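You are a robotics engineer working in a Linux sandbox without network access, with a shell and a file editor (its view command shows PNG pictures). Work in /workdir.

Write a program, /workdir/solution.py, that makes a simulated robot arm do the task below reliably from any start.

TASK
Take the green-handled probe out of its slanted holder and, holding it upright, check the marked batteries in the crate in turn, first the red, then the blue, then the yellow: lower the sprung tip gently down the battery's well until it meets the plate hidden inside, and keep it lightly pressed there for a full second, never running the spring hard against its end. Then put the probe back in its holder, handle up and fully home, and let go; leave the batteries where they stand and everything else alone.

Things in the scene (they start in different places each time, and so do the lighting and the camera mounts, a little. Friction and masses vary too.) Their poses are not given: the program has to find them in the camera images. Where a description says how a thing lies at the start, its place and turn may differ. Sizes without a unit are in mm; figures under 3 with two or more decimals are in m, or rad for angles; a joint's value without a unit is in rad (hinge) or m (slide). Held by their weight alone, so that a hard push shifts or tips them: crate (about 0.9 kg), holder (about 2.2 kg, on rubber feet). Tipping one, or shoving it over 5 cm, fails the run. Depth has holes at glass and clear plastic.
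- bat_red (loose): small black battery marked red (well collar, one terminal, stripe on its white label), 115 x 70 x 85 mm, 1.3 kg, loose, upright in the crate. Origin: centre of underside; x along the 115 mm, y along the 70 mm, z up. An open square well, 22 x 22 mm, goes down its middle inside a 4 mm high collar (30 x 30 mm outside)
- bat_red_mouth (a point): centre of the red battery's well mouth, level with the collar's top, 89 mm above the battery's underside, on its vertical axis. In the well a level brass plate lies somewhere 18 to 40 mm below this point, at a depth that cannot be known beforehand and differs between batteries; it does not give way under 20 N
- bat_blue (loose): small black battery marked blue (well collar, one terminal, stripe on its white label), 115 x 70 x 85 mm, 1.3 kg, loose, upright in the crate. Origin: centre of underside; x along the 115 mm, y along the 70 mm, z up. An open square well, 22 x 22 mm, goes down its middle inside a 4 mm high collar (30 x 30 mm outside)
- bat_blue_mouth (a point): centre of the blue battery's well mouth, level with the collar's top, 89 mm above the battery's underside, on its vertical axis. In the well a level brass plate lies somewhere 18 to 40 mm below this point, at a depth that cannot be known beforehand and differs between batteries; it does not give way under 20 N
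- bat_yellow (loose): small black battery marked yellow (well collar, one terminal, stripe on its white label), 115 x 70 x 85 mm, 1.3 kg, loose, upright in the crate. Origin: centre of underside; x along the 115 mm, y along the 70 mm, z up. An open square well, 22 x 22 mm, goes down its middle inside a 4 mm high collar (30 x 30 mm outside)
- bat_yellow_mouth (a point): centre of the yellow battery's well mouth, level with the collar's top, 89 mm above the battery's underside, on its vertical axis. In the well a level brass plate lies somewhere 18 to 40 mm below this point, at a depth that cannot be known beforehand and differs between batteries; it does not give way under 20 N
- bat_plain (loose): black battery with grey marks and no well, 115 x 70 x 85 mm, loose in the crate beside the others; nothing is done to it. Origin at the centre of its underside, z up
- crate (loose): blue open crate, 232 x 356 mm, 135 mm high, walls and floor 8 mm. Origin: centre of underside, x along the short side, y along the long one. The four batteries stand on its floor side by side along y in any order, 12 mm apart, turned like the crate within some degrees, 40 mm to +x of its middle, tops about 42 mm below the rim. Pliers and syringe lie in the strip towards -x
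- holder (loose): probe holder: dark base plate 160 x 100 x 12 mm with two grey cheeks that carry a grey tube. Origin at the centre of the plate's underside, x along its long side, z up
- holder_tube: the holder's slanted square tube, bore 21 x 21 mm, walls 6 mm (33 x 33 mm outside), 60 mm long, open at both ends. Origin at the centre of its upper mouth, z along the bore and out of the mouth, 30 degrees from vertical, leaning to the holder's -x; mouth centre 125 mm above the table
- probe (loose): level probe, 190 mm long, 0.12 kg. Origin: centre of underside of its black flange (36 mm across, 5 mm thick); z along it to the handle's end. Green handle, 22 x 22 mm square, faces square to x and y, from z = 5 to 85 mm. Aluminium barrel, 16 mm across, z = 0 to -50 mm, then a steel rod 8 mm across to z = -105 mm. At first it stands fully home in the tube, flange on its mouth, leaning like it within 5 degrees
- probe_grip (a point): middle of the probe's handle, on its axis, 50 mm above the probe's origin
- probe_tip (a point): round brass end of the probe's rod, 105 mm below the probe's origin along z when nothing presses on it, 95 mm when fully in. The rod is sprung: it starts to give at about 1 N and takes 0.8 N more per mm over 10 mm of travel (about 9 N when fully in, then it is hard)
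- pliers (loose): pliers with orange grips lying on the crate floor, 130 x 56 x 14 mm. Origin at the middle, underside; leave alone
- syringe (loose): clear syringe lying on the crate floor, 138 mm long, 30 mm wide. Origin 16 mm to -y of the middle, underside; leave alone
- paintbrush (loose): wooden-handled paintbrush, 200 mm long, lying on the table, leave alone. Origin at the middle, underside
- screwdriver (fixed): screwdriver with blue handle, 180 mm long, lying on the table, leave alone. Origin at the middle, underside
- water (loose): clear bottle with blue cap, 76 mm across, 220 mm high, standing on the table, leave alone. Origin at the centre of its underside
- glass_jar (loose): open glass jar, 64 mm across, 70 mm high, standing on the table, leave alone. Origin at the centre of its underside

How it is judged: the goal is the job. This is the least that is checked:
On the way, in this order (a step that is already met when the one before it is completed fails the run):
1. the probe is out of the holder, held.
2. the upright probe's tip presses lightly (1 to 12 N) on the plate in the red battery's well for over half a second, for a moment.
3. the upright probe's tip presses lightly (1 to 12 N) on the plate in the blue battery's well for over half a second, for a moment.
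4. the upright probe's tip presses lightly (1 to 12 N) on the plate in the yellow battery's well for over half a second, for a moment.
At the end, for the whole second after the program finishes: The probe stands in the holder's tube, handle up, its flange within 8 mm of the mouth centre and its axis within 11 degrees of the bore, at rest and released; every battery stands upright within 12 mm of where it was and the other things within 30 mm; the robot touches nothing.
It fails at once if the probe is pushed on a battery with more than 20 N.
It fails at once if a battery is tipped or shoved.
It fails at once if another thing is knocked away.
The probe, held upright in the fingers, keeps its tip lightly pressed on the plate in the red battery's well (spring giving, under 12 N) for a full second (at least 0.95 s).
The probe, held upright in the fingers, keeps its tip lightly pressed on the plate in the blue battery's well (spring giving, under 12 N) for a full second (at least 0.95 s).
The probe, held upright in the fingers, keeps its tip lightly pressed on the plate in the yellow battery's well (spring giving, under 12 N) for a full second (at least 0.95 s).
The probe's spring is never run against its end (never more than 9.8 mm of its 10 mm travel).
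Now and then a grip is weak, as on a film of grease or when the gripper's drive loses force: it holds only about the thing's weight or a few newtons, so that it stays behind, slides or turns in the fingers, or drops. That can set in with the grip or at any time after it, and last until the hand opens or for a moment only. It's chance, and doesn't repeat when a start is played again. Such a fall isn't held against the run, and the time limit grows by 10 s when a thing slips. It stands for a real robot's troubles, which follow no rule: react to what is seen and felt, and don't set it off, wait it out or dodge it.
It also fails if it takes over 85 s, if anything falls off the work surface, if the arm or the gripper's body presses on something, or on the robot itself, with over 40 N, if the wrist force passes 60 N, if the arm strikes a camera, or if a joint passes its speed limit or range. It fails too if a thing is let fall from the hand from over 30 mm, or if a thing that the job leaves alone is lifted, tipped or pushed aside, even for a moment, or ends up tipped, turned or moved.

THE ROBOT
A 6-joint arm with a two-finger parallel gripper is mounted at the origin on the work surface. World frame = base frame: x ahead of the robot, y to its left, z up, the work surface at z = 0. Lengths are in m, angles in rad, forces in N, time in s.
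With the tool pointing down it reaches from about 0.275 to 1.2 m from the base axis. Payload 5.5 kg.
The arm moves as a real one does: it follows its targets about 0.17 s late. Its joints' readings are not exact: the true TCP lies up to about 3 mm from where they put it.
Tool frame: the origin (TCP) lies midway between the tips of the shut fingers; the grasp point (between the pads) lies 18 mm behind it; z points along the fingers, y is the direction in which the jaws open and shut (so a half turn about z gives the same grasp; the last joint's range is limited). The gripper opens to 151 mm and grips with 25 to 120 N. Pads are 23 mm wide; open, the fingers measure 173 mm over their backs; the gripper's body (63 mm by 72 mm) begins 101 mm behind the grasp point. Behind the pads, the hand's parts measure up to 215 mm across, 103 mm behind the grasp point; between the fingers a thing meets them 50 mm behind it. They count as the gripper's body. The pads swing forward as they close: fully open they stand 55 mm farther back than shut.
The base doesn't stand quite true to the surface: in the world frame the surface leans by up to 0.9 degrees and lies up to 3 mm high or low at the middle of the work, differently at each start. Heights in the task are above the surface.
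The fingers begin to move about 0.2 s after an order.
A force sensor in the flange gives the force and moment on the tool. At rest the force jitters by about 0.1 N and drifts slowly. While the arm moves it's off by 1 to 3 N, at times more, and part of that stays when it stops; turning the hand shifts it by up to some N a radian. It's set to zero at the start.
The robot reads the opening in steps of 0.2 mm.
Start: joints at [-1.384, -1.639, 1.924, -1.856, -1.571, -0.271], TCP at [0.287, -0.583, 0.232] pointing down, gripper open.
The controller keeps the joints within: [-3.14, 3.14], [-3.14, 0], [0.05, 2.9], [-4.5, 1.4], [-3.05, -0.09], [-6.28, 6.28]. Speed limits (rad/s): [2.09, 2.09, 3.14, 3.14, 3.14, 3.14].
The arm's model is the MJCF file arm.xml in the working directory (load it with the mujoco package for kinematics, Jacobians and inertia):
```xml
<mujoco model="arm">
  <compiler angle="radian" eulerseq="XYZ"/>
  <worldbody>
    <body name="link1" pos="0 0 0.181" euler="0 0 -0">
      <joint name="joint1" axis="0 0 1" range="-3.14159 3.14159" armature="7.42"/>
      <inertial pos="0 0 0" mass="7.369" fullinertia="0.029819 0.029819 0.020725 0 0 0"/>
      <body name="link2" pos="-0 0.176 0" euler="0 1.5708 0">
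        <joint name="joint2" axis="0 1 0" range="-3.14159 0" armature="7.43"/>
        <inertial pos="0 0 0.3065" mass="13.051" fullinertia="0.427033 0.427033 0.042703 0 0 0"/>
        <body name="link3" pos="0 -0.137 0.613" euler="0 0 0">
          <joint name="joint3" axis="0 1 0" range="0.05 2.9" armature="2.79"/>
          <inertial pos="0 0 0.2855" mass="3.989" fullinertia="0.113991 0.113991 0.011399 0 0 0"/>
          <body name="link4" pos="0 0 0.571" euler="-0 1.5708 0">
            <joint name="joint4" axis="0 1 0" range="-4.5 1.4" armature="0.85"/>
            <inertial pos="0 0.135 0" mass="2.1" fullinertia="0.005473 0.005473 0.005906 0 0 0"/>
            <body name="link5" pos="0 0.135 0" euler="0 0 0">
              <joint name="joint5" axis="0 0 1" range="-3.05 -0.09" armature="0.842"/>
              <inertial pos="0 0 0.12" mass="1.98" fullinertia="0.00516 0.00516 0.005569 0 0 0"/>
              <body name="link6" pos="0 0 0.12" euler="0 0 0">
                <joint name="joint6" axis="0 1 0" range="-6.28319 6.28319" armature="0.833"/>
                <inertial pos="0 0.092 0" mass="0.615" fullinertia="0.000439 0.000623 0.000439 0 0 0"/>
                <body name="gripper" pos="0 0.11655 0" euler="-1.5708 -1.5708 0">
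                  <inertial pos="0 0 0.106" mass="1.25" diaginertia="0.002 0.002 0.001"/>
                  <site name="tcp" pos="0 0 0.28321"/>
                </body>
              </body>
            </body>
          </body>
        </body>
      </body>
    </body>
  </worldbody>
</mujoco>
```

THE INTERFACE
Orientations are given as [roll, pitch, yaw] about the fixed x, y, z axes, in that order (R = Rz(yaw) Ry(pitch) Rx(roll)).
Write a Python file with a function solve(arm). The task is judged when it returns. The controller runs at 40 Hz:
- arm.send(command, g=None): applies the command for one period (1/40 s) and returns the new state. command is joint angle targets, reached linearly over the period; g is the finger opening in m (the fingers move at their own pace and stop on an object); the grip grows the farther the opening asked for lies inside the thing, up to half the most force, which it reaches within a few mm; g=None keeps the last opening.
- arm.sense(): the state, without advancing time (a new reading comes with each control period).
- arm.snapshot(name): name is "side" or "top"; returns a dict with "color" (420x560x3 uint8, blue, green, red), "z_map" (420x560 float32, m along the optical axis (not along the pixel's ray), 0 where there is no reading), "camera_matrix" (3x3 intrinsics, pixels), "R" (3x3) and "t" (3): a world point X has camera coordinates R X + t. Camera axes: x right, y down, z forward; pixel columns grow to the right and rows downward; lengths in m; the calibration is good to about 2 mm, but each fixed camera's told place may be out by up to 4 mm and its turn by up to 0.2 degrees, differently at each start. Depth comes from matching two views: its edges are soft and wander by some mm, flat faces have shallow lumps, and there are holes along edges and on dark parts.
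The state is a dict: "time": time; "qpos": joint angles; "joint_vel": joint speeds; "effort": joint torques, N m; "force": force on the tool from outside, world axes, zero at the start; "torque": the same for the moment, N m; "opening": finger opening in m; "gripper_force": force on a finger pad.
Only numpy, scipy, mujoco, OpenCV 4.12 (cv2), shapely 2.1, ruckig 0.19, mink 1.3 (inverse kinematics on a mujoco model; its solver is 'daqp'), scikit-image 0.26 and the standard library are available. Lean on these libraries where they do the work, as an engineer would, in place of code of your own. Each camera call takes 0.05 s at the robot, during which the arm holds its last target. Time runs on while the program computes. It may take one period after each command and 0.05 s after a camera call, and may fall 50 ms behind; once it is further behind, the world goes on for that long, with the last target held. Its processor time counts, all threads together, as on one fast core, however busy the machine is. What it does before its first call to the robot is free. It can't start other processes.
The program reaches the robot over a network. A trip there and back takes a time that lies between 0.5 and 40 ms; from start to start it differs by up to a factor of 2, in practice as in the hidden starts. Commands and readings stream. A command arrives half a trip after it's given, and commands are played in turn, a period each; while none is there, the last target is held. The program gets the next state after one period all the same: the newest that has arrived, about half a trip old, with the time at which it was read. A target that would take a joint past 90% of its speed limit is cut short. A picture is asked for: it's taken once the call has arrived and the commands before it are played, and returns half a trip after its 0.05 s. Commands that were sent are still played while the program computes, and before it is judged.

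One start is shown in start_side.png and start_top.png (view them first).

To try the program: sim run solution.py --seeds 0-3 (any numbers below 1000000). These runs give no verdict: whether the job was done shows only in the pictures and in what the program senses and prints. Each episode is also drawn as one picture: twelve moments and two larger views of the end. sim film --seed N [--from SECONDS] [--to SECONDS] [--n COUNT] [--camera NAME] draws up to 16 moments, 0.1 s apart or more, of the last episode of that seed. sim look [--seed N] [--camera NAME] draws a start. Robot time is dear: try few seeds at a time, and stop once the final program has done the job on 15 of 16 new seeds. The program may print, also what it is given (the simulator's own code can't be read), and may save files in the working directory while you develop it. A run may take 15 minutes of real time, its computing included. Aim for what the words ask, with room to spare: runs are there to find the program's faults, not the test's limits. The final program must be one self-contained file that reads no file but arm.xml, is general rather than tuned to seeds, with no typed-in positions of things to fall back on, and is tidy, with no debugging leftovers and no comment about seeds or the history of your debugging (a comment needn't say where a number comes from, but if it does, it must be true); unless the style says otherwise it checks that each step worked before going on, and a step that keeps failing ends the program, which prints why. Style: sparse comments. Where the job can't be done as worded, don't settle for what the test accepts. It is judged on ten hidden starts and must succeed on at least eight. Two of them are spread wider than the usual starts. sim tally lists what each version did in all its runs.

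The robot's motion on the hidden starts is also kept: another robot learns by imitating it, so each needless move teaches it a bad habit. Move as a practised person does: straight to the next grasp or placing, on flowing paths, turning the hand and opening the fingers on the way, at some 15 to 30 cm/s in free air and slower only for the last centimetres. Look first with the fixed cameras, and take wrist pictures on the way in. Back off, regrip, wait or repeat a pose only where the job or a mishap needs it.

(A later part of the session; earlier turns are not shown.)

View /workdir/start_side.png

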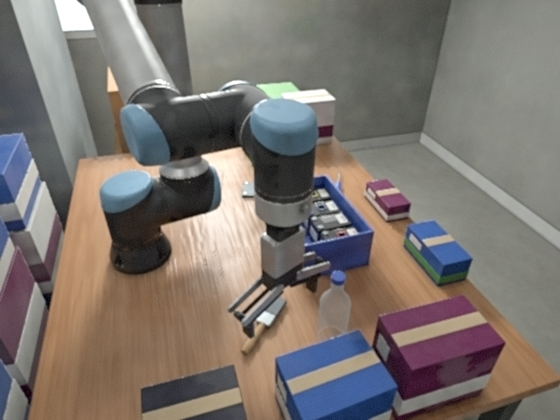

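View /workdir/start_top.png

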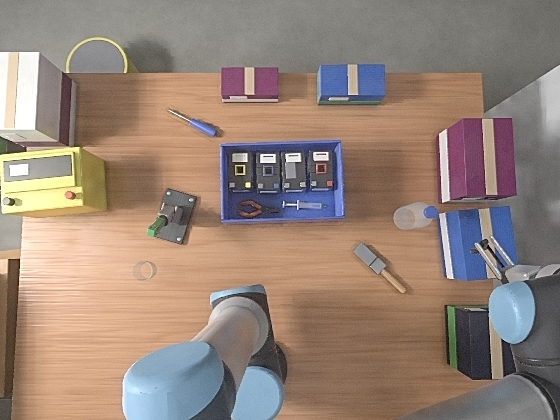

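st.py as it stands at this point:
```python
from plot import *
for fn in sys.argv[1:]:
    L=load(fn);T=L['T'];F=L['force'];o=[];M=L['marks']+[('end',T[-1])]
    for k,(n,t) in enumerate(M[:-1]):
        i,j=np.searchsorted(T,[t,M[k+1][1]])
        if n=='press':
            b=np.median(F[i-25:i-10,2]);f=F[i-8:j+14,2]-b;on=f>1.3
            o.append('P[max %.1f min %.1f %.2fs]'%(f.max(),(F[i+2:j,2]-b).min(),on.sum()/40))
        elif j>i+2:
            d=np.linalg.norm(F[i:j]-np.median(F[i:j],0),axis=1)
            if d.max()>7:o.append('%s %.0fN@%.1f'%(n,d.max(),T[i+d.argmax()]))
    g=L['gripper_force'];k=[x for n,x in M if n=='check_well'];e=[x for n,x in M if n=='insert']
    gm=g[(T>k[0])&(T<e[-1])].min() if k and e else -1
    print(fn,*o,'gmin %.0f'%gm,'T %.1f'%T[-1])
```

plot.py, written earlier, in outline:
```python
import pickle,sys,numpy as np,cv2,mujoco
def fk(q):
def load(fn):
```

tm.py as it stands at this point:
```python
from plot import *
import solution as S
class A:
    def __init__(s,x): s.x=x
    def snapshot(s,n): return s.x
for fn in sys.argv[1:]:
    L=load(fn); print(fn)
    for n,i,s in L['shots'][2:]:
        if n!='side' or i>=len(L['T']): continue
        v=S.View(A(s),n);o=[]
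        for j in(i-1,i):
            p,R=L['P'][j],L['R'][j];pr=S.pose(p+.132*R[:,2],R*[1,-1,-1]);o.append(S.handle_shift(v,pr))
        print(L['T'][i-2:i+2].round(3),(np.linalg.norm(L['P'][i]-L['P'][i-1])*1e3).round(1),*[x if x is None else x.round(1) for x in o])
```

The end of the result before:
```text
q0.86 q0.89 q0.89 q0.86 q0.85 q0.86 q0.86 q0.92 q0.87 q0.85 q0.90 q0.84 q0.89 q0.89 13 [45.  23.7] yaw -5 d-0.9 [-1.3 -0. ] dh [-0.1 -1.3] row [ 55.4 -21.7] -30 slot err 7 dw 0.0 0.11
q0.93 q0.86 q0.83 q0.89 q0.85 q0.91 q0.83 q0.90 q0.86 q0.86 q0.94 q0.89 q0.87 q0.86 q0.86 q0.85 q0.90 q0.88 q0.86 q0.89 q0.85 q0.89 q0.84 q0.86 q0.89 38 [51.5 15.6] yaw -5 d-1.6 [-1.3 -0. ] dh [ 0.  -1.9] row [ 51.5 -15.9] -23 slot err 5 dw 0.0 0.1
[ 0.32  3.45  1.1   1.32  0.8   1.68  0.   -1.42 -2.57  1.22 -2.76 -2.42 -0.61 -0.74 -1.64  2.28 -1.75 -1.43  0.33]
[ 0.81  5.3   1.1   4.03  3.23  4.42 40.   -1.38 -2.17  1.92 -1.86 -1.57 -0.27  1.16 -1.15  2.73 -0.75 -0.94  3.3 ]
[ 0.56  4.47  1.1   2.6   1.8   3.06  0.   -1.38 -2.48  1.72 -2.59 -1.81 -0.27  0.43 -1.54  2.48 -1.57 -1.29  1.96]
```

```bash
cd /workdir; (cat solution.py harness.txt walls.txt; cat <<'E'
_cw=Job.check_well
def _c(self,name):
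    _cw(self,name); Job.press=_press
Job.check_well=_c
_hg=Job.holder_grasp
def _h(self):
    global WRIST_RADIUS
    WRIST_RADIUS=np.linalg.norm(wrist(raised(self.home,FLANGE+.065)@_hg(self))[:2])+.11
    g=_hg(self); WRIST_RADIUS=.25; print('slant',np.degrees(np.arccos(-g[2,2]))); return g
Job.holder_grasp=_h
E
) > dev.py; sim run dev.py --seeds 7-9; python st.py logs/*
```

```text
seed 7: ran (37.13 s, 0.11 s of it while the program computed)
  peaks (forces smoothed over 0.04 s; joint_speed as a share of its limit): {'wrist_N': 5.48, 'joint_speed': 0.56}
  printed:
    slant 29.999999999999993
    walls [ 6.106  9.964  6.621 10.043] centre [-1.929 -1.711] at [ 0.482 -0.22 ] aim [-2.3  3.2  0. ] yaw 13.0
    red: pressed 21 mm down
    blue: pressed 26 mm down
    yellow: pressed 40 mm down
    done: three wells checked, probe home
    logs/361041_0.pkl
seed 8: ran (36.49 s, 0.11 s of it while the program computed)
  peaks (forces smoothed over 0.04 s; joint_speed as a share of its limit): {'wrist_N': 3.98, 'joint_speed': 0.56}
  printed:
    slant 24.99999999999999
    walls [9.876 5.652 6.788 8.795] centre [ 2.112 -1.004] at [ 0.559 -0.044] aim [-2.3  3.2  0. ] yaw -5.0
    red: pressed 20 mm down
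    blue: pressed 37 mm down
    yellow: pressed 25 mm down
    done: three wells checked, probe home
    logs/674553_1.pkl
seed 9: ran (42.36 s, 0.12 s of it while the program computed)
  peaks (forces smoothed over 0.04 s; joint_speed as a share of its limit): {'wrist_N': 6.15, 'joint_speed': 0.56}
  printed:
    slant 29.999999999999993
    the grip did not hold, putting the probe back to grip again
    walls [8.392 6.313 5.566 9.434] centre [ 1.039 -1.934] at [0.597 0.045] aim [-2.3  3.2  0. ] yaw 16.0
    red: pressed 35 mm down
    blue: pressed 31 mm down
    yellow: pressed 42 mm down
    done: three wells checked, probe home
    logs/293264_2.pkl
seed 7 drawn, picture: /workdir/pics/film_68_7.png
seed 8 drawn, picture: /workdir/pics/film_68_8.png
seed 9 drawn, picture: /workdir/pics/film_68_9.png
3 run
logs/293264_2.pkl P[max 4.4 min -1.0 1.52s] P[max 4.6 min 3.5 1.45s] P[max 4.8 min 3.4 1.50s] gmin 60 T 41.0
logs/361041_0.pkl grip 7N@6.1 P[max 4.8 min -1.2 1.57s] P[max 4.4 min 3.4 1.48s] P[max 4.8 min 3.4 1.50s] gmin 60 T 35.7
logs/674553_1.pkl P[max 4.9 min -1.1 1.57s] P[max 5.0 min 3.8 1.50s] P[max 4.8 min 3.4 1.50s] gmin 60 T 35.1
```

```bash
cd /workdir; python - <<'E'
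from plot import *
L=load('logs/293264_2.pkl');k=(L['T']>5.5)&(L['T']<9);print(L['gripper_force'][k][::3].round(),L['marks'][:6])
E
mv logs/* old/; sed -n '1,45p;200,900p' solution.py; awk 'length>120' solution.py
```

```text
[ 0.  0.  0.  0.  0.  1.  0.  0.  0.  0.  0. 25. 59. 19.  6.  6.  6.  6.
  6.  6.  6.  0.  0.  0.  0.  0.  0.  0.  0.  0.  0.  0.  0.  0.  0.  0.
  0.  0.  0.  0.  0.  0.  0.  0.] [('take_probe', 0), ('grip', 5.0667), ('insert', 6.875), ('take_probe', 8.05), ('grip', 9.025), ('check_well', 11.525)]
"""Take the probe from its holder, press it into three battery wells, and put it back."""
import itertools

import cv2
import mink
import mujoco
import numpy as np
from scipy.optimize import linear_sum_assignment, minimize
from scipy.spatial.transform import Rotation, Slerp
from scipy.stats import theilslopes

DT = 1 / 40
X, Y, Z = np.eye(3)
SQUARE = np.array([[-1, -1], [1, -1], [1, 1], [-1, 1]])
LUMA = np.float32([0.114, 0.587, 0.299])
JOINT_SPEEDS = np.array([2.09, 2.09, 3.14, 3.14, 3.14, 3.14])
WRIST_BACK, WRIST_RADIUS = 0.40, 0.25  # the wrist, about which the moment is read, lies behind the TCP
FAST, ACCEL, BUMP = 0.28, 0.8, 10.0

# Distances along the probe are from its tip.
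SHOULDER, FLANGE, HANDLE_MID = 0.055, 0.105, 0.150
HANDLE_HALF = np.array([0.011, 0.011, 0.040])
SPRING_RATE, PAD_RATE, PRESS = 800.0, 36000.0, 5.0
OPEN, SHUT, FIRM, GRIP_DEPTH = 0.054, 0.010, 40.0, 0.018

RIM_HEIGHT, BATTERY_HEIGHT, WELL_HEIGHT = 0.135, 0.093, 0.097
OVER_RIM, OVER_WELLS = RIM_HEIGHT + 0.055, WELL_HEIGHT + 0.04
SCREWS = SQUARE * [0.065, 0.038]  # in the holder's frame, measured in pictures
TUBE_MOUTH = np.array([-0.0205, 0, 0.125])
WELL_TRIM = np.array([-0.0023, 0.0032, 0])  # mean aiming error, measured by touching well walls


class Failure(Exception):
    pass


class Dropped(Exception):
    pass


def unit(v):
    return v / np.linalg.norm(v)


def rot(axis, angle):

def handle_corners(probe):
    corners = np.array(list(itertools.product((-1, 1), repeat=3))) * HANDLE_HALF + HANDLE_MID * Z
    return probe[:3, 3] + corners @ probe[:3, :3].T


def handle_edge_contrast(view, probe):
    centre, R = raised(probe, HANDLE_MID)[:3, 3], probe[:3, :3]
    faces = []
    for k in range(3):
        across = [(k + 1) % 3, (k + 2) % 3]
        middle = centre + np.sign((view.eye - centre) @ R[:, k]) * HANDLE_HALF[k] * R[:, k]
        faces.append(view.project(middle + (SQUARE * HANDLE_HALF[across]) @ R[:, across].T))
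    start = np.reshape(faces, (-1, 1, 2))
    edge = np.roll(faces, 1, 1).reshape(-1, 1, 2) - start
    length = np.linalg.norm(edge, axis=2, keepdims=True)
    normal = edge[..., ::-1] * [1, -1] / length
    uv = start + np.linspace(0.1, 0.9, 14)[:, None] * edge
    a, b = (cv2.remap(view.color, np.float32(uv + s * normal), None, cv2.INTER_CUBIC) for s in (-0.5, 0.5))
    return np.average(np.sqrt(np.linalg.norm(a - b, axis=2)).mean(1), weights=length.ravel())


def find_holder(view, table, heights):
    """The probe's pose if centred and home in the tube, and its pose as it stands."""
    handles = [pixels(m).mean(0) for m in blobs((view.greenness() > 0.5) & ~(heights < 0.06), 40)
               if m.sum() < 600 and (abs(heights[m] - 0.17) < 0.05).mean() > 0.3]
    b, g, r = cv2.split(view.color)
    coolness = np.clip((b - r) / (r + b + 1), -0.25, 0)
    outline = np.pad(np.ones((50, 80), np.float32), 7)
    plates = []
    for handle, heading in itertools.product(handles, np.radians(np.arange(0, 360, 3))):
        R = table.R @ rot(Z, heading)
        guess = table.locate(view, handle, 0.168) + R @ [0.046, 0, -0.156]
        match = cv2.matchTemplate(view.rectify(coolness, guess, R, (0.102, 0.072), 0.002), outline, cv2.TM_CCOEFF_NORMED)
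        plates.append((match.max(), guess + R[:, :2] @ peak(match, 0.95) * 0.002, R))
    if not plates:
        raise Failure("the probe was not found")
    quality, centre, R = max(plates, key=lambda p: p[0])
    if quality < 0.4:
        raise Failure("the holder was not found")

    # The screw heads refine the plate's pose; one may be hidden.
    image = view.rectify(view.color @ LUMA, centre + 0.003 * table.up, R, (0.09, 0.06))
    spots = cv2.GaussianBlur(image, (0, 0), 3) - cv2.GaussianBlur(image, (0, 0), 5)
    seen = SCREWS + [peak(spots[j - 10:j + 11, i - 10:i + 11], 0.6) / 1000
                     for i, j in np.round(SCREWS * 1000 + [90, 60]).astype(int)]
    fits = []
    for three in map(list, itertools.combinations(range(4), 3)):
        model, found = SCREWS[three] @ [1, 1j], seen[three] @ [1, 1j]
        turn = np.angle(np.vdot(model - model.mean(), found - found.mean()))
        error = found - model * np.exp(1j * turn)
        fits.append((error.std(), turn, error.mean()))
    _, turn, shift = min(fits, key=lambda f: f[0])
    holder = pose(centre + R @ [shift.real, shift.imag, -0.012], R @ rot(Z, turn))
    home = raised(holder @ pose(TUBE_MOUTH, rot(Y, -np.pi / 6)), -FLANGE)

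    fit = minimize(lambda x: -handle_edge_contrast(view, home @ pose([*x, 0])), np.zeros(2), method="Nelder-Mead",
                   options=dict(initial_simplex=np.array([[0, 1], [1, -1], [-2, 0]]) / 1000, xatol=1e-4, fatol=0.01))
    standing = home @ pose([*np.clip(fit.x, -0.003, 0.003) * [1, 0.5], 0])
    # The probe rests somewhere between the bore's middle and its lower wall.
    return standing @ pose(0.0013 * X), standing


def handle_shift(view, probe, reach=22):
    """How many pixels from its expected place the handle appears, or None."""
    uv = view.project(handle_corners(probe))
    centre, half, zoom = uv.mean(0), 18, 3
    outline = np.zeros(((2 * half + 1) * zoom,) * 2, np.float32)
    cv2.fillConvexPoly(outline, cv2.convexHull(np.int32((uv - centre + half + 0.5) * zoom)), 1)
    green = view.greenness() * (view.depth < (probe[:3, 3] - view.eye) @ view.R[2] + 0.15)
    window = cv2.getRectSubPix(green, (2 * (half + reach) + 1,) * 2, tuple(centre))
    window = cv2.resize(window, None, fx=zoom, fy=zoom)
    window[::2] += 0.02  # keeps empty patches from matching
    match = cv2.matchTemplate(window, cv2.GaussianBlur(outline, (0, 0), zoom), cv2.TM_CCOEFF_NORMED)
    _, quality, _, place = cv2.minMaxLoc(match)
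    return np.array(place) / zoom - reach if quality > 0.5 else None


def find_loose_probe(view, before, table, near):
    """The pose of a fallen probe, with its x upwards, or None."""
    cloud, was_green = table.cloud(view), before.greenness() > 0.5
    was_green &= ~(np.linalg.norm(table.cloud(before) - near, axis=2) < 0.08)
    found = [m for m in blobs(view.greenness() > 0.5, 50) if m.sum() < 600 and was_green[m].mean() < 0.4]
    if not found:
        return None
    mask = max(found, key=np.sum)
    uv = pixels(mask)
    middle = uv.mean(0)
    along, across = np.linalg.svd(uv - middle, full_matrices=False)[2] @ (uv - middle).T
    core = (abs(across) < 1.5) & (abs(along) < 0.36 * np.ptp(along)) & (view.depth[mask] > 0)
    if core.sum() < 12:
        return None
    depths = (cloud[mask][core] - view.eye) @ view.R[2]
    slope, depth = theilslopes(depths, along[core], method="joint")[:2]
    heading = np.linalg.lstsq(np.c_[along, across], uv - middle, rcond=None)[0][0]
    a, b = (view.eye + view.rays(middle + s * heading) * (depth + s * slope) for s in (-5, 5))
    axis, sight = unit(b - a), unit(a + b - 2 * view.eye)
    centre = (a + b) / 2 + sight * HANDLE_HALF[0] / max(np.linalg.norm(np.cross(axis, sight)), 0.6)

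    # The barrel is at the end where the picture has changed more.
    change = np.linalg.norm(view.color - before.color, axis=2) + 3000 * np.nan_to_num(
        table.height(cloud) - table.height(table.cloud(before))).clip(0, 0.02)
    shaft = np.linspace(0.05, 0.12, 20)[:, None]
    axis = max(axis, -axis, key=lambda d: cv2.remap(
        np.float32(change), np.float32(view.project(centre - shaft * d))[None], None, cv2.INTER_LINEAR).mean())
    x = unit(table.up - axis * (axis @ table.up))
    return raised(pose(centre, np.c_[x, np.cross(axis, x), axis]), -HANDLE_MID)


def fit_turn(view, before, probe, bias):
    """The probe's pose, refitted for a turn and a shift of its handle across the jaws."""
    change = cv2.GaussianBlur(np.sqrt(np.linalg.norm(view.color - before.color, axis=2)), (0, 0), 0.5)
    options = np.array([probe @ pose([x, 0, HANDLE_MID], rot(Y, turn)) @ pose(-HANDLE_MID * Z)
                        for turn in np.radians(np.arange(-20, 20.1, 1)) for x in np.arange(-0.009, 0.01, 0.0015)])

    def ridge(image, start, end, width):
        along = np.linspace(start, end, 20)[:, None]
        left, middle, right = (cv2.remap(image, np.float32(bias + view.project(
            options[:, None, :3, 3] + along * options[:, None, :3, 2] + x * options[:, None, :3, 0])),
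            None, cv2.INTER_LINEAR) for x in (-width, 0, width))
        return (middle - np.maximum(left, right)).mean(1)

    return options[np.argmax(ridge(change, 0.005, SHOULDER, 0.01) + ridge(change, SHOULDER, FLANGE - 0.01, 0.014)
                             + 4 * ridge(view.greenness(), FLANGE + 0.01, FLANGE + 0.08, 0.014))]


def choose_grasp(probe, table, obstacles):
    """The TCP's pose in the probe's frame: nearly upright, and clear of the surroundings."""
    tilt = np.arccos(probe[:3, 2] @ table.up)

    def cost(option):
        lean, roll, depth, grasp = option
        tcp = probe @ grasp
        x, y, z = ((obstacles - tcp[:3, 3]) @ tcp[:3, :3]).T
        inside = (z < 0.004) & (abs(x) < np.interp(-z, [0.03, 0.05, 0.11, 0.12], [0.017, 0.024, 0.024, 0.04])) & (
            abs(y) < np.interp(-z, [0.025, 0.05], [0.042, 0.066]))
        return inside.sum() + 10 * abs(lean - 0.45) + 20 * abs(roll) - 300 * depth

    options = []
    for lean, roll, depth in itertools.product((0.6, 0.45, 0.25, 0, -0.2), (0, -0.25, 0.25, -0.5, 0.5), (0.005, 0.014)):
        R = rot(Z, roll) @ rot(Y, max(tilt - lean, 0)) @ np.diag([-1, 1, -1])
        options.append((lean, roll, depth, raised(pose(HANDLE_MID * Z, R), depth)))
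    return min(options, key=cost)[3]


# ---------------------------------------------------------------- moving

class Robot:
    """Cartesian control of a frame carried by the hand: the TCP, or the held probe's tip."""

    def __init__(self, arm):
        self.arm = arm
        model = mujoco.MjModel.from_xml_path("arm.xml")
        self.joints, self.measured, self.trial = (mink.Configuration(model) for _ in range(3))
        self.task = mink.FrameTask("tcp", "site", position_cost=1.0, orientation_cost=1.0)
        self.limits = [mink.ConfigurationLimit(model)]
        self.hold = None
        self.wrenches = []
        self.read(arm.sense())
        self.joints.update(self.state["qpos"])
        self.tcp_goal = self.tcp
        self.zero = self.wrenches[-1]

    @property
    def tool(self):
        return np.eye(4) if self.hold is None else self.hold

    @property
    def goal(self):
        return self.tcp_goal @ self.tool

    @property
    def actual(self):
        return self.tcp @ self.tool

    def read(self, state):
        self.state = state
        self.measured.update(state["qpos"])
        self.tcp = self.measured.get_transform_frame_to_world("tcp", "site").as_matrix()
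        self.wrenches.append(np.r_[state["force"], state["torque"]])

    def pictured(self):
        """Where the carried frame is in a picture just taken, a moment after the last reading."""
        self.trial.update(self.state["qpos"] + 0.03 * self.state["joint_vel"])
        return self.trial.get_transform_frame_to_world("tcp", "site").as_matrix() @ self.tool

    def solve_ik(self, joints, tcp, rounds):
        self.task.set_target(mink.SE3.from_matrix(tcp))
        for _ in range(rounds):
            joints.integrate_inplace(mink.solve_ik(joints, [self.task], DT, "daqp", 1e-6, limits=self.limits), DT)
        return joints.q

    def step(self, goal=None, g=None):
        if goal is not None:
            self.tcp_goal = goal @ np.linalg.inv(self.tool)
        self.read(self.arm.send(self.solve_ik(self.joints, self.tcp_goal, 2), g))
        if self.hold is not None and self.state["opening"] < SHUT + 0.003:
            raise Dropped

    def wait(self, seconds, g=None):
        for _ in range(round(seconds / DT)):
            self.step(g=g)

    def contact_force(self, samples=2):
        """Force at the carried frame; the moment gives its sideways part far more finely."""
        wrench = np.mean(self.wrenches[-samples:], 0) - self.zero
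        lever = self.actual[:3, 3] - wrist(self.tcp)
        A = np.vstack([np.eye(3), 10 * np.cross(np.eye(3), lever)])
        return np.linalg.lstsq(A, np.r_[wrench[:3], 10 * wrench[3:]], rcond=None)[0]

    def plan(self, legs):
        """Poses, one per period, along legs of (pose or position, speed, corner radius)."""
        ends = [self.goal] + [leg[0] for leg in legs]
        points = np.array([e[:3, 3] if e.ndim == 2 else e for e in ends])
        keys = [i for i, e in enumerate(ends) if e.ndim == 2]
        turns = Rotation.from_matrix([ends[i][:3, :3] for i in keys])
        lengths = np.linalg.norm(np.diff(points, axis=0), axis=1) + 1e-5
        for i, j, angle in zip(keys, keys[1:], (turns[:-1].inv() * turns[1:]).magnitude()):
            lengths[i:j] *= max(1, 0.2 * angle / lengths[i:j].sum())
        knots = np.r_[0, np.cumsum(lengths)]
        s, ds = np.linspace(0, knots[-1], int(knots[-1] / 0.001) + 8, retstep=True)
        path = np.transpose([np.interp(s, knots, c) for c in points.T])
        headings = np.diff(points, axis=0) / lengths[:, None]
        for i in range(1, len(legs)):
            radius = min(legs[i - 1][2], lengths[i - 1] / 2, lengths[i] / 2) + 1e-9
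            path += np.outer(np.clip(radius - abs(s - knots[i]), 0, None) ** 2 / (4 * radius),
                             headings[i] - headings[i - 1])
        slerp = Slerp(np.arange(len(keys)), turns)

        def poses(at):
            whole, part = np.divmod(np.interp(at, knots[keys], np.arange(len(keys))), 1)
            T = np.tile(np.eye(4), (len(at), 1, 1))
            T[:, :3, :3] = slerp(whole + part ** 2 * (3 - 2 * part)).as_matrix()
            T[:, :3, 3] = np.transpose([np.interp(at, s, c) for c in path.T])
            return T

        coarse = np.linspace(0, knots[-1], int(knots[-1] / 0.03) + 2)
        self.trial.update(self.joints.q)
        q = []
        for tcp in poses(coarse) @ np.linalg.inv(self.tool):
            q.append(self.solve_ik(self.trial, tcp, 3))
            if np.linalg.norm(self.task.compute_error(self.trial)) > 0.005:
                raise Failure("the path is out of the arm's reach")
        effort = (abs(np.gradient(q, coarse, axis=0)) / JOINT_SPEEDS).max(1)
        bend = np.linalg.norm(np.gradient(np.gradient(path, ds, axis=0), ds, axis=0), axis=1)
        speed = np.array([leg[1] for leg in legs])[np.clip(np.searchsorted(knots, s) - 1, 0, len(legs) - 1)]
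        v2 = np.minimum.reduce([speed ** 2, ACCEL / (bend + 1e-9), (0.55 / (np.interp(s, coarse, effort) + 1e-9)) ** 2])
        v2[[0, -1]] = 0
        ramp = 2 * ACCEL * s
        v2 = np.minimum.accumulate(v2 - ramp) + ramp
        v = np.sqrt(np.clip(np.minimum.accumulate((v2 + ramp)[::-1])[::-1] - ramp, 0, None))
        t = np.r_[0, np.cumsum(2 * ds / (v[1:] + v[:-1]))]
< truncated lines 301-432 >
...= 6 * f * (1 - f) * (f if rb < ra else 1 - f) * X
        for bow in np.arange(0, 0.3, 0.01):
            if np.linalg.norm((wrists + bow * shape)[:, :2], axis=1).min() > min(WRIST_RADIUS, ra, rb):
                break
        return [(p, FAST, 0.1) for p in line + bow * shape] if bow or height else []

    def fly(self, end, corner=0.0):
        """Legs that take the empty hand to a pose."""
        start = self.robot.goal
        return self.arch(start, end, 0.36 * (np.linalg.norm((end - start)[:3, 3]) > 0.35)) + [(end, FAST, corner)]

    def travel(self, legs, g=None):
        if not self.robot.move(legs, g):
            raise Failure("the hand ran into something")

    def carry(self, route):
        """Move the probe along route(); after a bump, see whether it hangs lower than thought."""
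        for _ in range(3):
            if self.robot.move(route()):
                return
            self.look_at_hold()
        raise Failure("the probe keeps running into something")

    def search_pattern(self):
        """Offsets to try, first along the probe's y, where its place is least sure."""
        cells = sorted(itertools.product(range(-1, 2), range(-2, 3)), key=lambda c: np.hypot(1.1 * c[0], c[1]))
        return [self.robot.goal[:3, :2] @ cell * 0.012 for cell in cells[1:]]

    def look_at_hold(self):
        """Correct the hold if the side camera shows that the probe has slid in the fingers."""
        if self.rescued:
            return
        view, probe = View(self.arm, "side"), self.robot.pictured()
        shift = handle_shift(view, probe)
        if shift is None:
            return
        ends = view.project(np.array([raised(probe, HANDLE_MID + d)[:3, 3] for d in (0, -0.01)]))
        down = (ends[1] - ends[0]) / 0.01
        slide = (shift - self.side_bias) @ down / (down @ down)
        if abs(slide) > (0.004 if self.slid else 0.009):
            print(f"the probe has slid {slide * 1000:.0f} mm in the fingers")
            self.robot.hold, self.slid = raised(self.robot.hold, -slide), True

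    def is_home(self):
        shift = handle_shift(View(self.arm, "side"), self.standing)
        return shift is not None and np.linalg.norm(shift - self.side_bias) < 3.5

    def close_on_probe(self):
        """Grip firmly, opening again if the grip is weak; returns how far the hand moved to centre."""
        robot, total = self.robot, np.zeros(3)
        for _ in range(3):
            shift = robot.grip()
            if shift is None:
                raise Dropped
            total += shift
            if robot.state["gripper_force"] > FIRM:
                return total
            print("the grip is weak, gripping again")
            robot.release()
            robot.wait(0.3)
        raise Failure("the gripper does not grip firmly")

    def take_probe(self):
        """Draw the probe from the tube; False if it slipped and was put back for a new grip."""
        robot, grasp = self.robot, self.standing @ self.grasp
        legs = [(raised(grasp, -0.03), 0.18, 0), (grasp, 0.1, 0)]
        if np.linalg.norm(np.cross((robot.goal - grasp)[:3, 3], grasp[:3, 2])) > 0.01:
            legs = self.fly(raised(grasp, -0.11), 0.05) + legs
        self.travel(legs, OPEN)
        shift = self.close_on_probe()
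        robot.hold, self.slid, self.rescued = np.linalg.inv(self.grasp), False, False
        if self.top_bias is None:
            # What the fingers felt corrects the top camera; the handle in them corrects the side camera.
            self.top_bias = shift - self.up * (shift @ self.up)
            self.home, self.standing = moved(self.home, shift), moved(self.standing, shift)
            seen = handle_shift(View(self.arm, "side"), robot.pictured(), reach=7)
            self.side_bias = self.side_bias if seen is None else seen
        drawn = robot.move([(raised(self.home, 0.015), 0.1, 0), (raised(self.home, FLANGE + 0.045), 0.2, 0)],
                           abort=lambda: robot.state["gripper_force"] < FIRM)
        self.look_at_hold()
        if drawn and not self.slid:
            return True
        print("the grip did not hold, putting the probe back to grip again")
        self.seat()
        return False

    def route_to_well(self, mouth):
        tip, upright = self.robot.goal, swing(self.bore, self.up) @ self.home[:3, :3]
        hover = pose(mouth + 0.017 * self.up, upright)
        if tip[:3, 2] @ self.up < 0.999:
            above = pose(self.lifted(mouth, OVER_RIM), upright)
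            return self.arch(tip, above) + [(above, FAST, 0.06), (hover, 0.16, 0)]
        return [(self.lifted(tip[:3, 3], OVER_WELLS), 0.14, 0.025), (self.lifted(mouth, OVER_WELLS), 0.22, 0.025),
                (hover, 0.14, 0)]

    def press(self):
        """Keep the spring about half in for over a second; False if the contact goes away."""
        robot, held, crept = self.robot, 0, 0.0
        robot.halt(-self.up * np.clip((PRESS - robot.contact_force(1) @ self.up) / SPRING_RATE, 0, 0.003))
        for tick in range(200):
            force = robot.contact_force(4) @ self.up
            held = held + 1 if 1.8 < force < 8.5 else 0
            if held >= 46:
                return True
            creep = 0.006 * DT * (int(force < 2.8) - int(force > 6.5)) if tick > 10 else 0
            crept += creep
            if crept > 0.003 and not held:
                return False
            robot.step(moved(robot.goal, -creep * self.up))
        return False

    def check_well(self, name):
        robot, up = self.robot, self.up
        mouth = self.wells[name] + self.top_bias + self.aim
        self.carry(lambda: self.route_to_well(mouth))
        self.look_at_hold()
        pattern = self.search_pattern()

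        def depth(probe):
            return (mouth - probe[:3, 3]) @ up

        for attempt in range(14):
            if not robot.feed(up, [(0.066 - depth(robot.goal), 0.026, None)], 2.2, tare=attempt == 0):
                self.look_at_hold()
                continue
            force = robot.contact_force()
            side = force - up * (force @ up)
            on_edge = np.linalg.norm(side) > 0.6 * (force @ up)
            if on_edge or depth(robot.actual) < 0.012:
                robot.halt(0)
                robot.wait(0.2)
                self.look_at_hold()
            inside, tip = depth(robot.actual) >= 0.012, robot.goal[:3, 3]
            if inside and not on_edge:
                if self.press():
                    print(f"{name}: pressed {depth(robot.actual) * 1000:.0f} mm down")
                    self.aim = self.aim + tip - mouth + up * ((mouth - tip) @ up)
                    return
                continue
            print(f"{name}: met the {'edge' if on_edge else 'top'} of the well, trying again")
            if depth(robot.actual) < -0.007:
                # Nothing here is above the collar, so the probe must hang lower than thought.
                robot.hold, self.slid = raised(robot.hold, depth(robot.actual)), True
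                pattern, target = self.search_pattern(), mouth
            else:
                target = tip + 0.005 * unit(side) if on_edge else mouth + pattern.pop(0)
            clear = robot.goal[:3, 3] + up * (0.005 if inside else max(depth(robot.goal), 0) + 0.008)
            target = pose(target + up * ((clear - target) @ up), robot.goal[:3, :3])
            self.carry(lambda: [(clear, 0.06, 0.002), (target, 0.06, 0)])
        raise Failure(f"the plate in the {name} well was not found")

    def route_to_tube(self):
        tip, front = self.robot.goal, raised(self.home, FLANGE + 0.014)
        if tip[:3, 2] @ self.bore > 0.999:
            return [(front, 0.12, 0)]
        lift = pose(self.lifted(tip[:3, 3], OVER_RIM), tip[:3, :3])
        lined_up = raised(front, 0.05)
        return [(lift, 0.16, 0.05)] + self.arch(lift, lined_up) + [(lined_up, FAST, 0.04), (front, 0.12, 0)]

    def short_of_home(self, probe):
        return (probe - self.home)[:3, 3] @ self.bore

    def centre_in_tube(self, direction):
        """Feel for two opposite walls with the rod. With only one it is outside: line up anew, return False."""
        robot, start = self.robot, self.robot.goal
        robot.wait(0.25, SHUT)
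        ahead, behind = (robot.feel(s * direction, start[:3, 3], 0.017) for s in (1, -1))
        if ahead is not None and behind is not None:
            self.carry(lambda: [(moved(start, (ahead - behind) / 2 * direction), 0.05, 0)])
            return True
        if ahead is None and behind is None:
            raise Failure("the probe missed the tube")
        offset = (ahead + 0.0205 if behind is None else -behind - 0.0205) * direction
        out = moved(start, (FLANGE + 0.012 - self.short_of_home(start)) * self.bore)
        self.carry(lambda: [(start, 0.05, 0.003), (out, 0.1, 0.005), (moved(out, offset), 0.1, 0)])
        return False

    def insert(self):
        robot, bore = self.robot, self.bore
        sides = itertools.cycle([self.home[:3, 1], self.home[:3, 0]])
        entry, pattern, verify = robot.goal, self.search_pattern(), self.rescued
        eased = robot.eased_opening(12.0)
        for attempt in range(10):
            # Slow where tip, shoulder and flange reach the mouth. An eased grip slides before a knock gets hard.
            doubt, quick = (0.012, 0.035) if self.slid or self.rescued else (0.004, 0.06)
            marks = [(FLANGE - 0.028, 0.028, None)] if verify else [
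                (FLANGE - doubt, 0.028, None), (FLANGE - SHOULDER + doubt, quick, eased),
                (FLANGE - SHOULDER - doubt, quick / 2, eased), (doubt + 0.002, quick, eased), (0.001, 0.012, eased)]
            stages = [(self.short_of_home(robot.goal) - mark, speed, g) for mark, speed, g in marks]
            if not robot.feed(bore, stages, 2.5, tare=attempt == 0):
                if not verify:
                    return
                verify = not self.centre_in_tube(self.home[:3, 1])
                continue
            robot.halt(0.001 * bore)
            if self.short_of_home(robot.actual) < 0.02:
                return
            robot.wait(0.15)
            self.look_at_hold()
            left = self.short_of_home(robot.actual)
            if left < 0.012:
                return
            print("the probe caught on the tube, lining it up again")
            back = moved(robot.goal, 0.005 * bore)
            if left > 0.085:
                target = moved(entry, pattern.pop(0) + bore * (self.short_of_home(back) - self.short_of_home(entry)))
                self.carry(lambda: [(back, 0.05, 0.002), (target, 0.05, 0)])
                verify = True
            else:
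                self.carry(lambda: [(back, 0.05, 0)])
                verify = not self.centre_in_tube(next(sides))
        raise Failure("the probe would not go into the tube")

    def seat(self):
        robot = self.robot
        self.insert()
        robot.release()
        self.travel([(raised(robot.goal, -0.085), 0.18, 0)])
        if not self.is_home():
            raise Dropped

    def put_back(self):
        self.carry(self.route_to_tube)
        self.look_at_hold()
        self.seat()

    def look_from(self, place):
        """Take the empty hand to a place where it hides little from the cameras."""
        here = self.robot.goal
        if np.linalg.norm((here - place)[:3, 3]) > 0.2 and here[2, 3] < 0.29:
            self.travel([(pose(self.lifted(here[:3, 3], 0.3), here[:3, :3]), 0.2, 0)], OPEN)
        self.travel(self.fly(place), OPEN)
        self.robot.wait(0.25)

    def recover(self):
        """Get a lost probe back into its holder."""
        robot, table = self.robot, self.table
        robot.hold = None
        for place in (raised(self.home @ self.grasp, -0.16), moved(self.start, 0.08 * Z)):
            self.look_from(place)
            if self.is_home():
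                return
            backdrop = View(self.arm, "side")
            probe = find_loose_probe(View(self.arm, "top", 2), self.first_view, table, raised(self.home, HANDLE_MID)[:3, 3])
            if probe is not None:
                break
        else:
            raise Failure("the probe is nowhere to be seen")
        handle = raised(probe, HANDLE_MID)[:3, 3]
        if np.linalg.norm(handle - raised(self.home, HANDLE_MID)[:3, 3]) < 0.014 and probe[:3, 2] @ self.bore > 0.95:
            return

        scene = table.cloud(self.first_view).reshape(-1, 3)
        scene = scene[(np.linalg.norm(scene - handle, axis=1) < 0.2) & (table.height(scene) < 0.25) & (
            np.linalg.norm(scene - raised(self.home, HANDLE_MID + 0.01)[:3, 3], axis=1) > 0.055)]
        grasp = choose_grasp(probe, table, scene)
        probe = moved(probe, 0 if self.top_bias is None else self.top_bias)
        if (probe @ grasp)[:3, 1] @ robot.goal[:3, 1] < 0:
            grasp = grasp @ pose(np.zeros(3), rot(Z, np.pi))
        tcp = probe @ grasp
        front = raised(tcp, -max(0.08, 0.22 - table.height(tcp[:3, 3])))
        self.travel(self.fly(front, 0.04) + [(raised(tcp, -0.025), 0.12, 0)], OPEN)
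        if robot.feed(-tcp[:3, 2], [(0.012, 0.03, None), (0.025, 0.012, None)], 3.0):
            robot.halt(-0.005 * tcp[:3, 2])
            robot.wait(0.2)
        probe = moved(probe, self.close_on_probe())
        robot.hold, self.rescued = np.linalg.inv(robot.goal) @ probe, True

        steep = probe[:3, 2] @ self.up > 0.45
        out = raised(probe, 0.07 if steep else 0)
        lift, front = pose(self.lifted(out[:3, 3], 0.24), out[:3, :3]), raised(self.home, FLANGE + 0.04)
        self.travel([(out, 0.1, 0.02), (lift, 0.15, 0.04)] + self.arch(lift, front) + [(front, FAST, 0)])
        robot.wait(0.25)
        seen = fit_turn(View(self.arm, "side", 2), backdrop, robot.actual, self.side_bias)
        robot.hold = np.linalg.inv(robot.tcp) @ seen
        self.travel([(front, 0.1, 0.01), (raised(front, -0.026), 0.1, 0)])
        self.seat()

    def run(self):
        remaining, lost = list(self.wells), False
        for _ in range(6):
            try:
                if lost:
                    self.recover()
                    lost = False
                if remaining:
                    if not self.take_probe():
                        continue
                    while remaining:
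                        self.check_well(remaining[0])
                        remaining.pop(0)
                    self.put_back()
                return
            except Dropped:
                print("lost track of the probe, looking for it")
                lost = True
        raise Failure("the probe keeps slipping")


def solve(arm):
    try:
        Job(arm).run()
        print("done: three wells checked, probe home")
    except Failure as reason:
        print(f"stopped: {reason}")
        match = cv2.matchTemplate(view.rectify(coolness, guess, R, (0.102, 0.072), 0.002), outline, cv2.TM_CCOEFF_NORMED)
            probe = find_loose_probe(View(self.arm, "top", 2), self.first_view, table, raised(self.home, HANDLE_MID)[:3, 3])
```

```bash
cd /workdir; python - <<'E'
s=open('solution.py').read()
def rep(a,b):
    global s
    assert a in s,a
    s=s.replace(a,b)
rep('''        match = cv2.matchTemplate(view.rectify(coolness, guess, R, (0.102, 0.072), 0.002), outline, cv2.TM_CCOEFF_NORMED)
''','''        plan = view.rectify(coolness, guess, R, (0.102, 0.072), 0.002)
        match = cv2.matchTemplate(plan, outline, cv2.TM_CCOEFF_NORMED)
''')
rep("    def take_probe(self):","    def take_probe(self, accept_slide):")
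rep("        if drawn and not self.slid:","        if drawn and (accept_slide or not self.slid):")
rep("        for _ in range(6):\n            try:","        for attempt in range(6):\n            try:")
rep("if not self.take_probe():","if not self.take_probe(accept_slide=attempt >= 2):")
rep("(ahead + 0.0205 if behind is None else -behind - 0.0205)","(ahead + BESIDE_TUBE if behind is None else -behind - BESIDE_TUBE)")
rep("WELL_TRIM =","BESIDE_TUBE = 0.0205  # from the bore's axis to a rod that touches the tube's outside\nWELL_TRIM =")
rep('''                    print(f"{name}: pressed {depth(robot.actual) * 1000:.0f} mm down")''','''                    print(f"{name}: held {robot.contact_force(20) @ up:.1f} N on the plate, "
                          f"{depth(robot.actual) * 1000:.0f} mm down")''')
a=s.index("    def recover(self):"); b=s.index("        scene = table.cloud(self.first_view)")
s=s[:a]+'''    def recover(self):
        """Get a lost probe back into its holder."""
        self.robot.hold = None
        at_home = raised(self.home, HANDLE_MID)[:3, 3]
        for place in (raised(self.home @ self.grasp, -0.16), moved(self.start, 0.08 * Z)):
            self.look_from(place)
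            if self.is_home():
                return
            backdrop = View(self.arm, "side")
            probe = find_loose_probe(View(self.arm, "top", 2), self.first_view, self.table, at_home)
            if probe is None:
                continue
            if np.linalg.norm(raised(probe, HANDLE_MID)[:3, 3] - at_home) > 0.016 or probe[:3, 2] @ self.bore < 0.95:
                self.rescue(probe, backdrop)
            return
        raise Failure("the probe is nowhere to be seen")

    def rescue(self, probe, backdrop):
        """Pick the probe up where it fell and seat it."""
        robot, table, handle = self.robot, self.table, raised(probe, HANDLE_MID)[:3, 3]
'''+s[b:]
open('solution.py','w').write(s)
E
awk 'length>120' solution.py; python -c "import solution"; sim run solution.py --seeds 200-207
```

```text
seed 200: ran (31.17 s, 0.12 s of it while the program computed)
  peaks (forces smoothed over 0.04 s; joint_speed as a share of its limit): {'wrist_N': 4.39, 'joint_speed': 0.56}
  printed:
    red: held 5.1 N on the plate, 41 mm down
    blue: held 4.7 N on the plate, 41 mm down
    yellow: held 4.5 N on the plate, 30 mm down
    done: three wells checked, probe home
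seed 201: ran (31.1 s, 0.12 s of it while the program computed)
  peaks (forces smoothed over 0.04 s; joint_speed as a share of its limit): {'wrist_N': 4.11, 'joint_speed': 0.55}
  printed:
    red: held 4.6 N on the plate, 43 mm down
    blue: held 4.5 N on the plate, 23 mm down
    yellow: held 4.9 N on the plate, 43 mm down
    done: three wells checked, probe home
seed 202: ran (31.1 s, 0.13 s of it while the program computed)
  peaks (forces smoothed over 0.04 s; joint_speed as a share of its limit): {'wrist_N': 4.03, 'joint_speed': 0.55}
  printed:
    red: held 4.4 N on the plate, 36 mm down
    blue: held 4.6 N on the plate, 28 mm down
    yellow: held 4.7 N on the plate, 27 mm down
    done: three wells checked, probe home
seed 203: ran (30.82 s, 0.12 s of it while the program computed)
  peaks (forces smoothed over 0.04 s; joint_speed as a share of its limit): {'wrist_N': 7.3, 'joint_speed': 0.58}
  printed:
    red: held 4.5 N on the plate, 39 mm down
    blue: held 4.3 N on the plate, 27 mm down
    yellow: held 4.7 N on the plate, 30 mm down
    done: three wells checked, probe home
seed 204: ran (33.56 s, 0.11 s of it while the program computed)
  peaks (forces smoothed over 0.04 s; joint_speed as a share of its limit): {'wrist_N': 4.16, 'joint_speed': 0.56}
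  printed:
    red: held 4.8 N on the plate, 32 mm down
    blue: held 4.3 N on the plate, 36 mm down
    yellow: held 5.1 N on the plate, 38 mm down
    done: three wells checked, probe home
seed 205: ran (30.67 s, 0.12 s of it while the program computed)
  peaks (forces smoothed over 0.04 s; joint_speed as a share of its limit): {'wrist_N': 7.65, 'joint_speed': 0.55}
  printed:
    red: held 4.6 N on the plate, 29 mm down
    blue: held 3.9 N on the plate, 35 mm down
    yellow: held 4.9 N on the plate, 39 mm down
    done: three wells checked, probe home
seed 206: ran (31.08 s, 0.11 s of it while the program computed)
  peaks (forces smoothed over 0.04 s; joint_speed as a share of its limit): {'wrist_N': 3.34, 'joint_speed': 0.39}
  printed:
    red: held 4.7 N on the plate, 33 mm down
    blue: held 4.9 N on the plate, 34 mm down
    yellow: held 4.5 N on the plate, 35 mm down
    done: three wells checked, probe home
seed 207: ran (30.75 s, 0.11 s of it while the program computed)
  peaks (forces smoothed over 0.04 s; joint_speed as a share of its limit): {'wrist_N': 5.69, 'joint_speed': 0.56}
  printed:
    red: held 4.1 N on the plate, 31 mm down
    blue: held 4.4 N on the plate, 26 mm down
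    yellow: held 4.3 N on the plate, 33 mm down
    done: three wells checked, probe home
seed 200 drawn, picture: /workdir/pics/film_76_200.png
seed 201 drawn, picture: /workdir/pics/film_76_201.png
seed 202 drawn, picture: /workdir/pics/film_76_202.png
seed 203 drawn, picture: /workdir/pics/film_76_203.png
seed 204 drawn, picture: /workdir/pics/film_76_204.png
seed 205 drawn, picture: /workdir/pics/film_76_205.png
seed 206 drawn, picture: /workdir/pics/film_76_206.png
seed 207 drawn, picture: /workdir/pics/film_76_207.png
8 run
```

```bash
cd /workdir; sim run solution.py --seeds 208-215 | grep -v drawn; python - <<'E'
import cv2,glob,numpy as np
F=[sorted(glob.glob(f'pics/film_*_{s}.png'))[-1] for s in range(200,216)]
I=[cv2.imread(f)[675:] for f in F]
T=[np.hstack([i[60:300,60:440],i[60:300,760:960]]) for i in I]+[np.zeros((240,580,3),np.uint8)]*2
cv2.imwrite('b.png',np.vstack([np.hstack(T[k:k+3]) for k in range(0,18,3)]))
E
```

View /workdir/b.png

```text
seed 208: ran (32.55 s, 0.12 s of it while the program computed)
  peaks (forces smoothed over 0.04 s; joint_speed as a share of its limit): {'wrist_N': 3.96, 'joint_speed': 0.56}
  printed:
    red: held 4.4 N on the plate, 40 mm down
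    blue: held 4.1 N on the plate, 34 mm down
    yellow: held 4.5 N on the plate, 38 mm down
    done: three wells checked, probe home
seed 209: ran (31.99 s, 0.12 s of it while the program computed)
  peaks (forces smoothed over 0.04 s; joint_speed as a share of its limit): {'wrist_N': 3.68, 'joint_speed': 0.55}
  printed:
    red: held 4.3 N on the plate, 39 mm down
    blue: held 4.4 N on the plate, 33 mm down
    yellow: held 4.2 N on the plate, 32 mm down
    done: three wells checked, probe home
seed 210: ran (33.9 s, 0.12 s of it while the program computed)
  peaks (forces smoothed over 0.04 s; joint_speed as a share of its limit): {'wrist_N': 6.8, 'joint_speed': 0.55}
  printed:
    red: held 4.1 N on the plate, 34 mm down
    blue: held 4.5 N on the plate, 19 mm down
    yellow: held 4.1 N on the plate, 22 mm down
    the probe has slid 11 mm in the fingers
    done: three wells checked, probe home
seed 211: ran (30.82 s, 0.13 s of it while the program computed)
  peaks (forces smoothed over 0.04 s; joint_speed as a share of its limit): {'wrist_N': 3.74, 'joint_speed': 0.55}
  printed:
    red: held 4.5 N on the plate, 24 mm down
    blue: held 4.5 N on the plate, 20 mm down
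    yellow: held 4.3 N on the plate, 34 mm down
    done: three wells checked, probe home
seed 212: ran (32.7 s, 0.11 s of it while the program computed)
  peaks (forces smoothed over 0.04 s; joint_speed as a share of its limit): {'wrist_N': 4.21, 'joint_speed': 0.55}
  printed:
    red: held 5.0 N on the plate, 33 mm down
    blue: held 4.7 N on the plate, 25 mm down
    yellow: held 4.4 N on the plate, 37 mm down
    done: three wells checked, probe home
seed 213: ran (31.9 s, 0.12 s of it while the program computed)
  peaks (forces smoothed over 0.04 s; joint_speed as a share of its limit): {'wrist_N': 3.37, 'joint_speed': 0.56}
  printed:
    red: held 4.2 N on the plate, 38 mm down
    blue: held 4.2 N on the plate, 30 mm down
    yellow: held 4.6 N on the plate, 36 mm down
    done: three wells checked, probe home
seed 214: ran (31.55 s, 0.21 s of it while the program computed)
  peaks (forces smoothed over 0.04 s; joint_speed as a share of its limit): {'wrist_N': 4.16, 'joint_speed': 0.56}
  printed:
    red: held 4.7 N on the plate, 27 mm down
    blue: held 4.3 N on the plate, 28 mm down
    yellow: held 4.6 N on the plate, 37 mm down
    done: three wells checked, probe home
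seed 215: stopped at 24.81 s: the force at the wrist passed 60 N (24.81 s, 0.12 s of it while the program computed)
  peaks (forces smoothed over 0.04 s; joint_speed as a share of its limit): {'wrist_N': 62.69, 'joint_speed': 0.56}
  printed:
    the grip did not hold, putting the probe back to grip again
    the probe has slid 11 mm in the fingers
    the grip did not hold, putting the probe back to grip again
    lost track of the probe, looking for it
8 run
```

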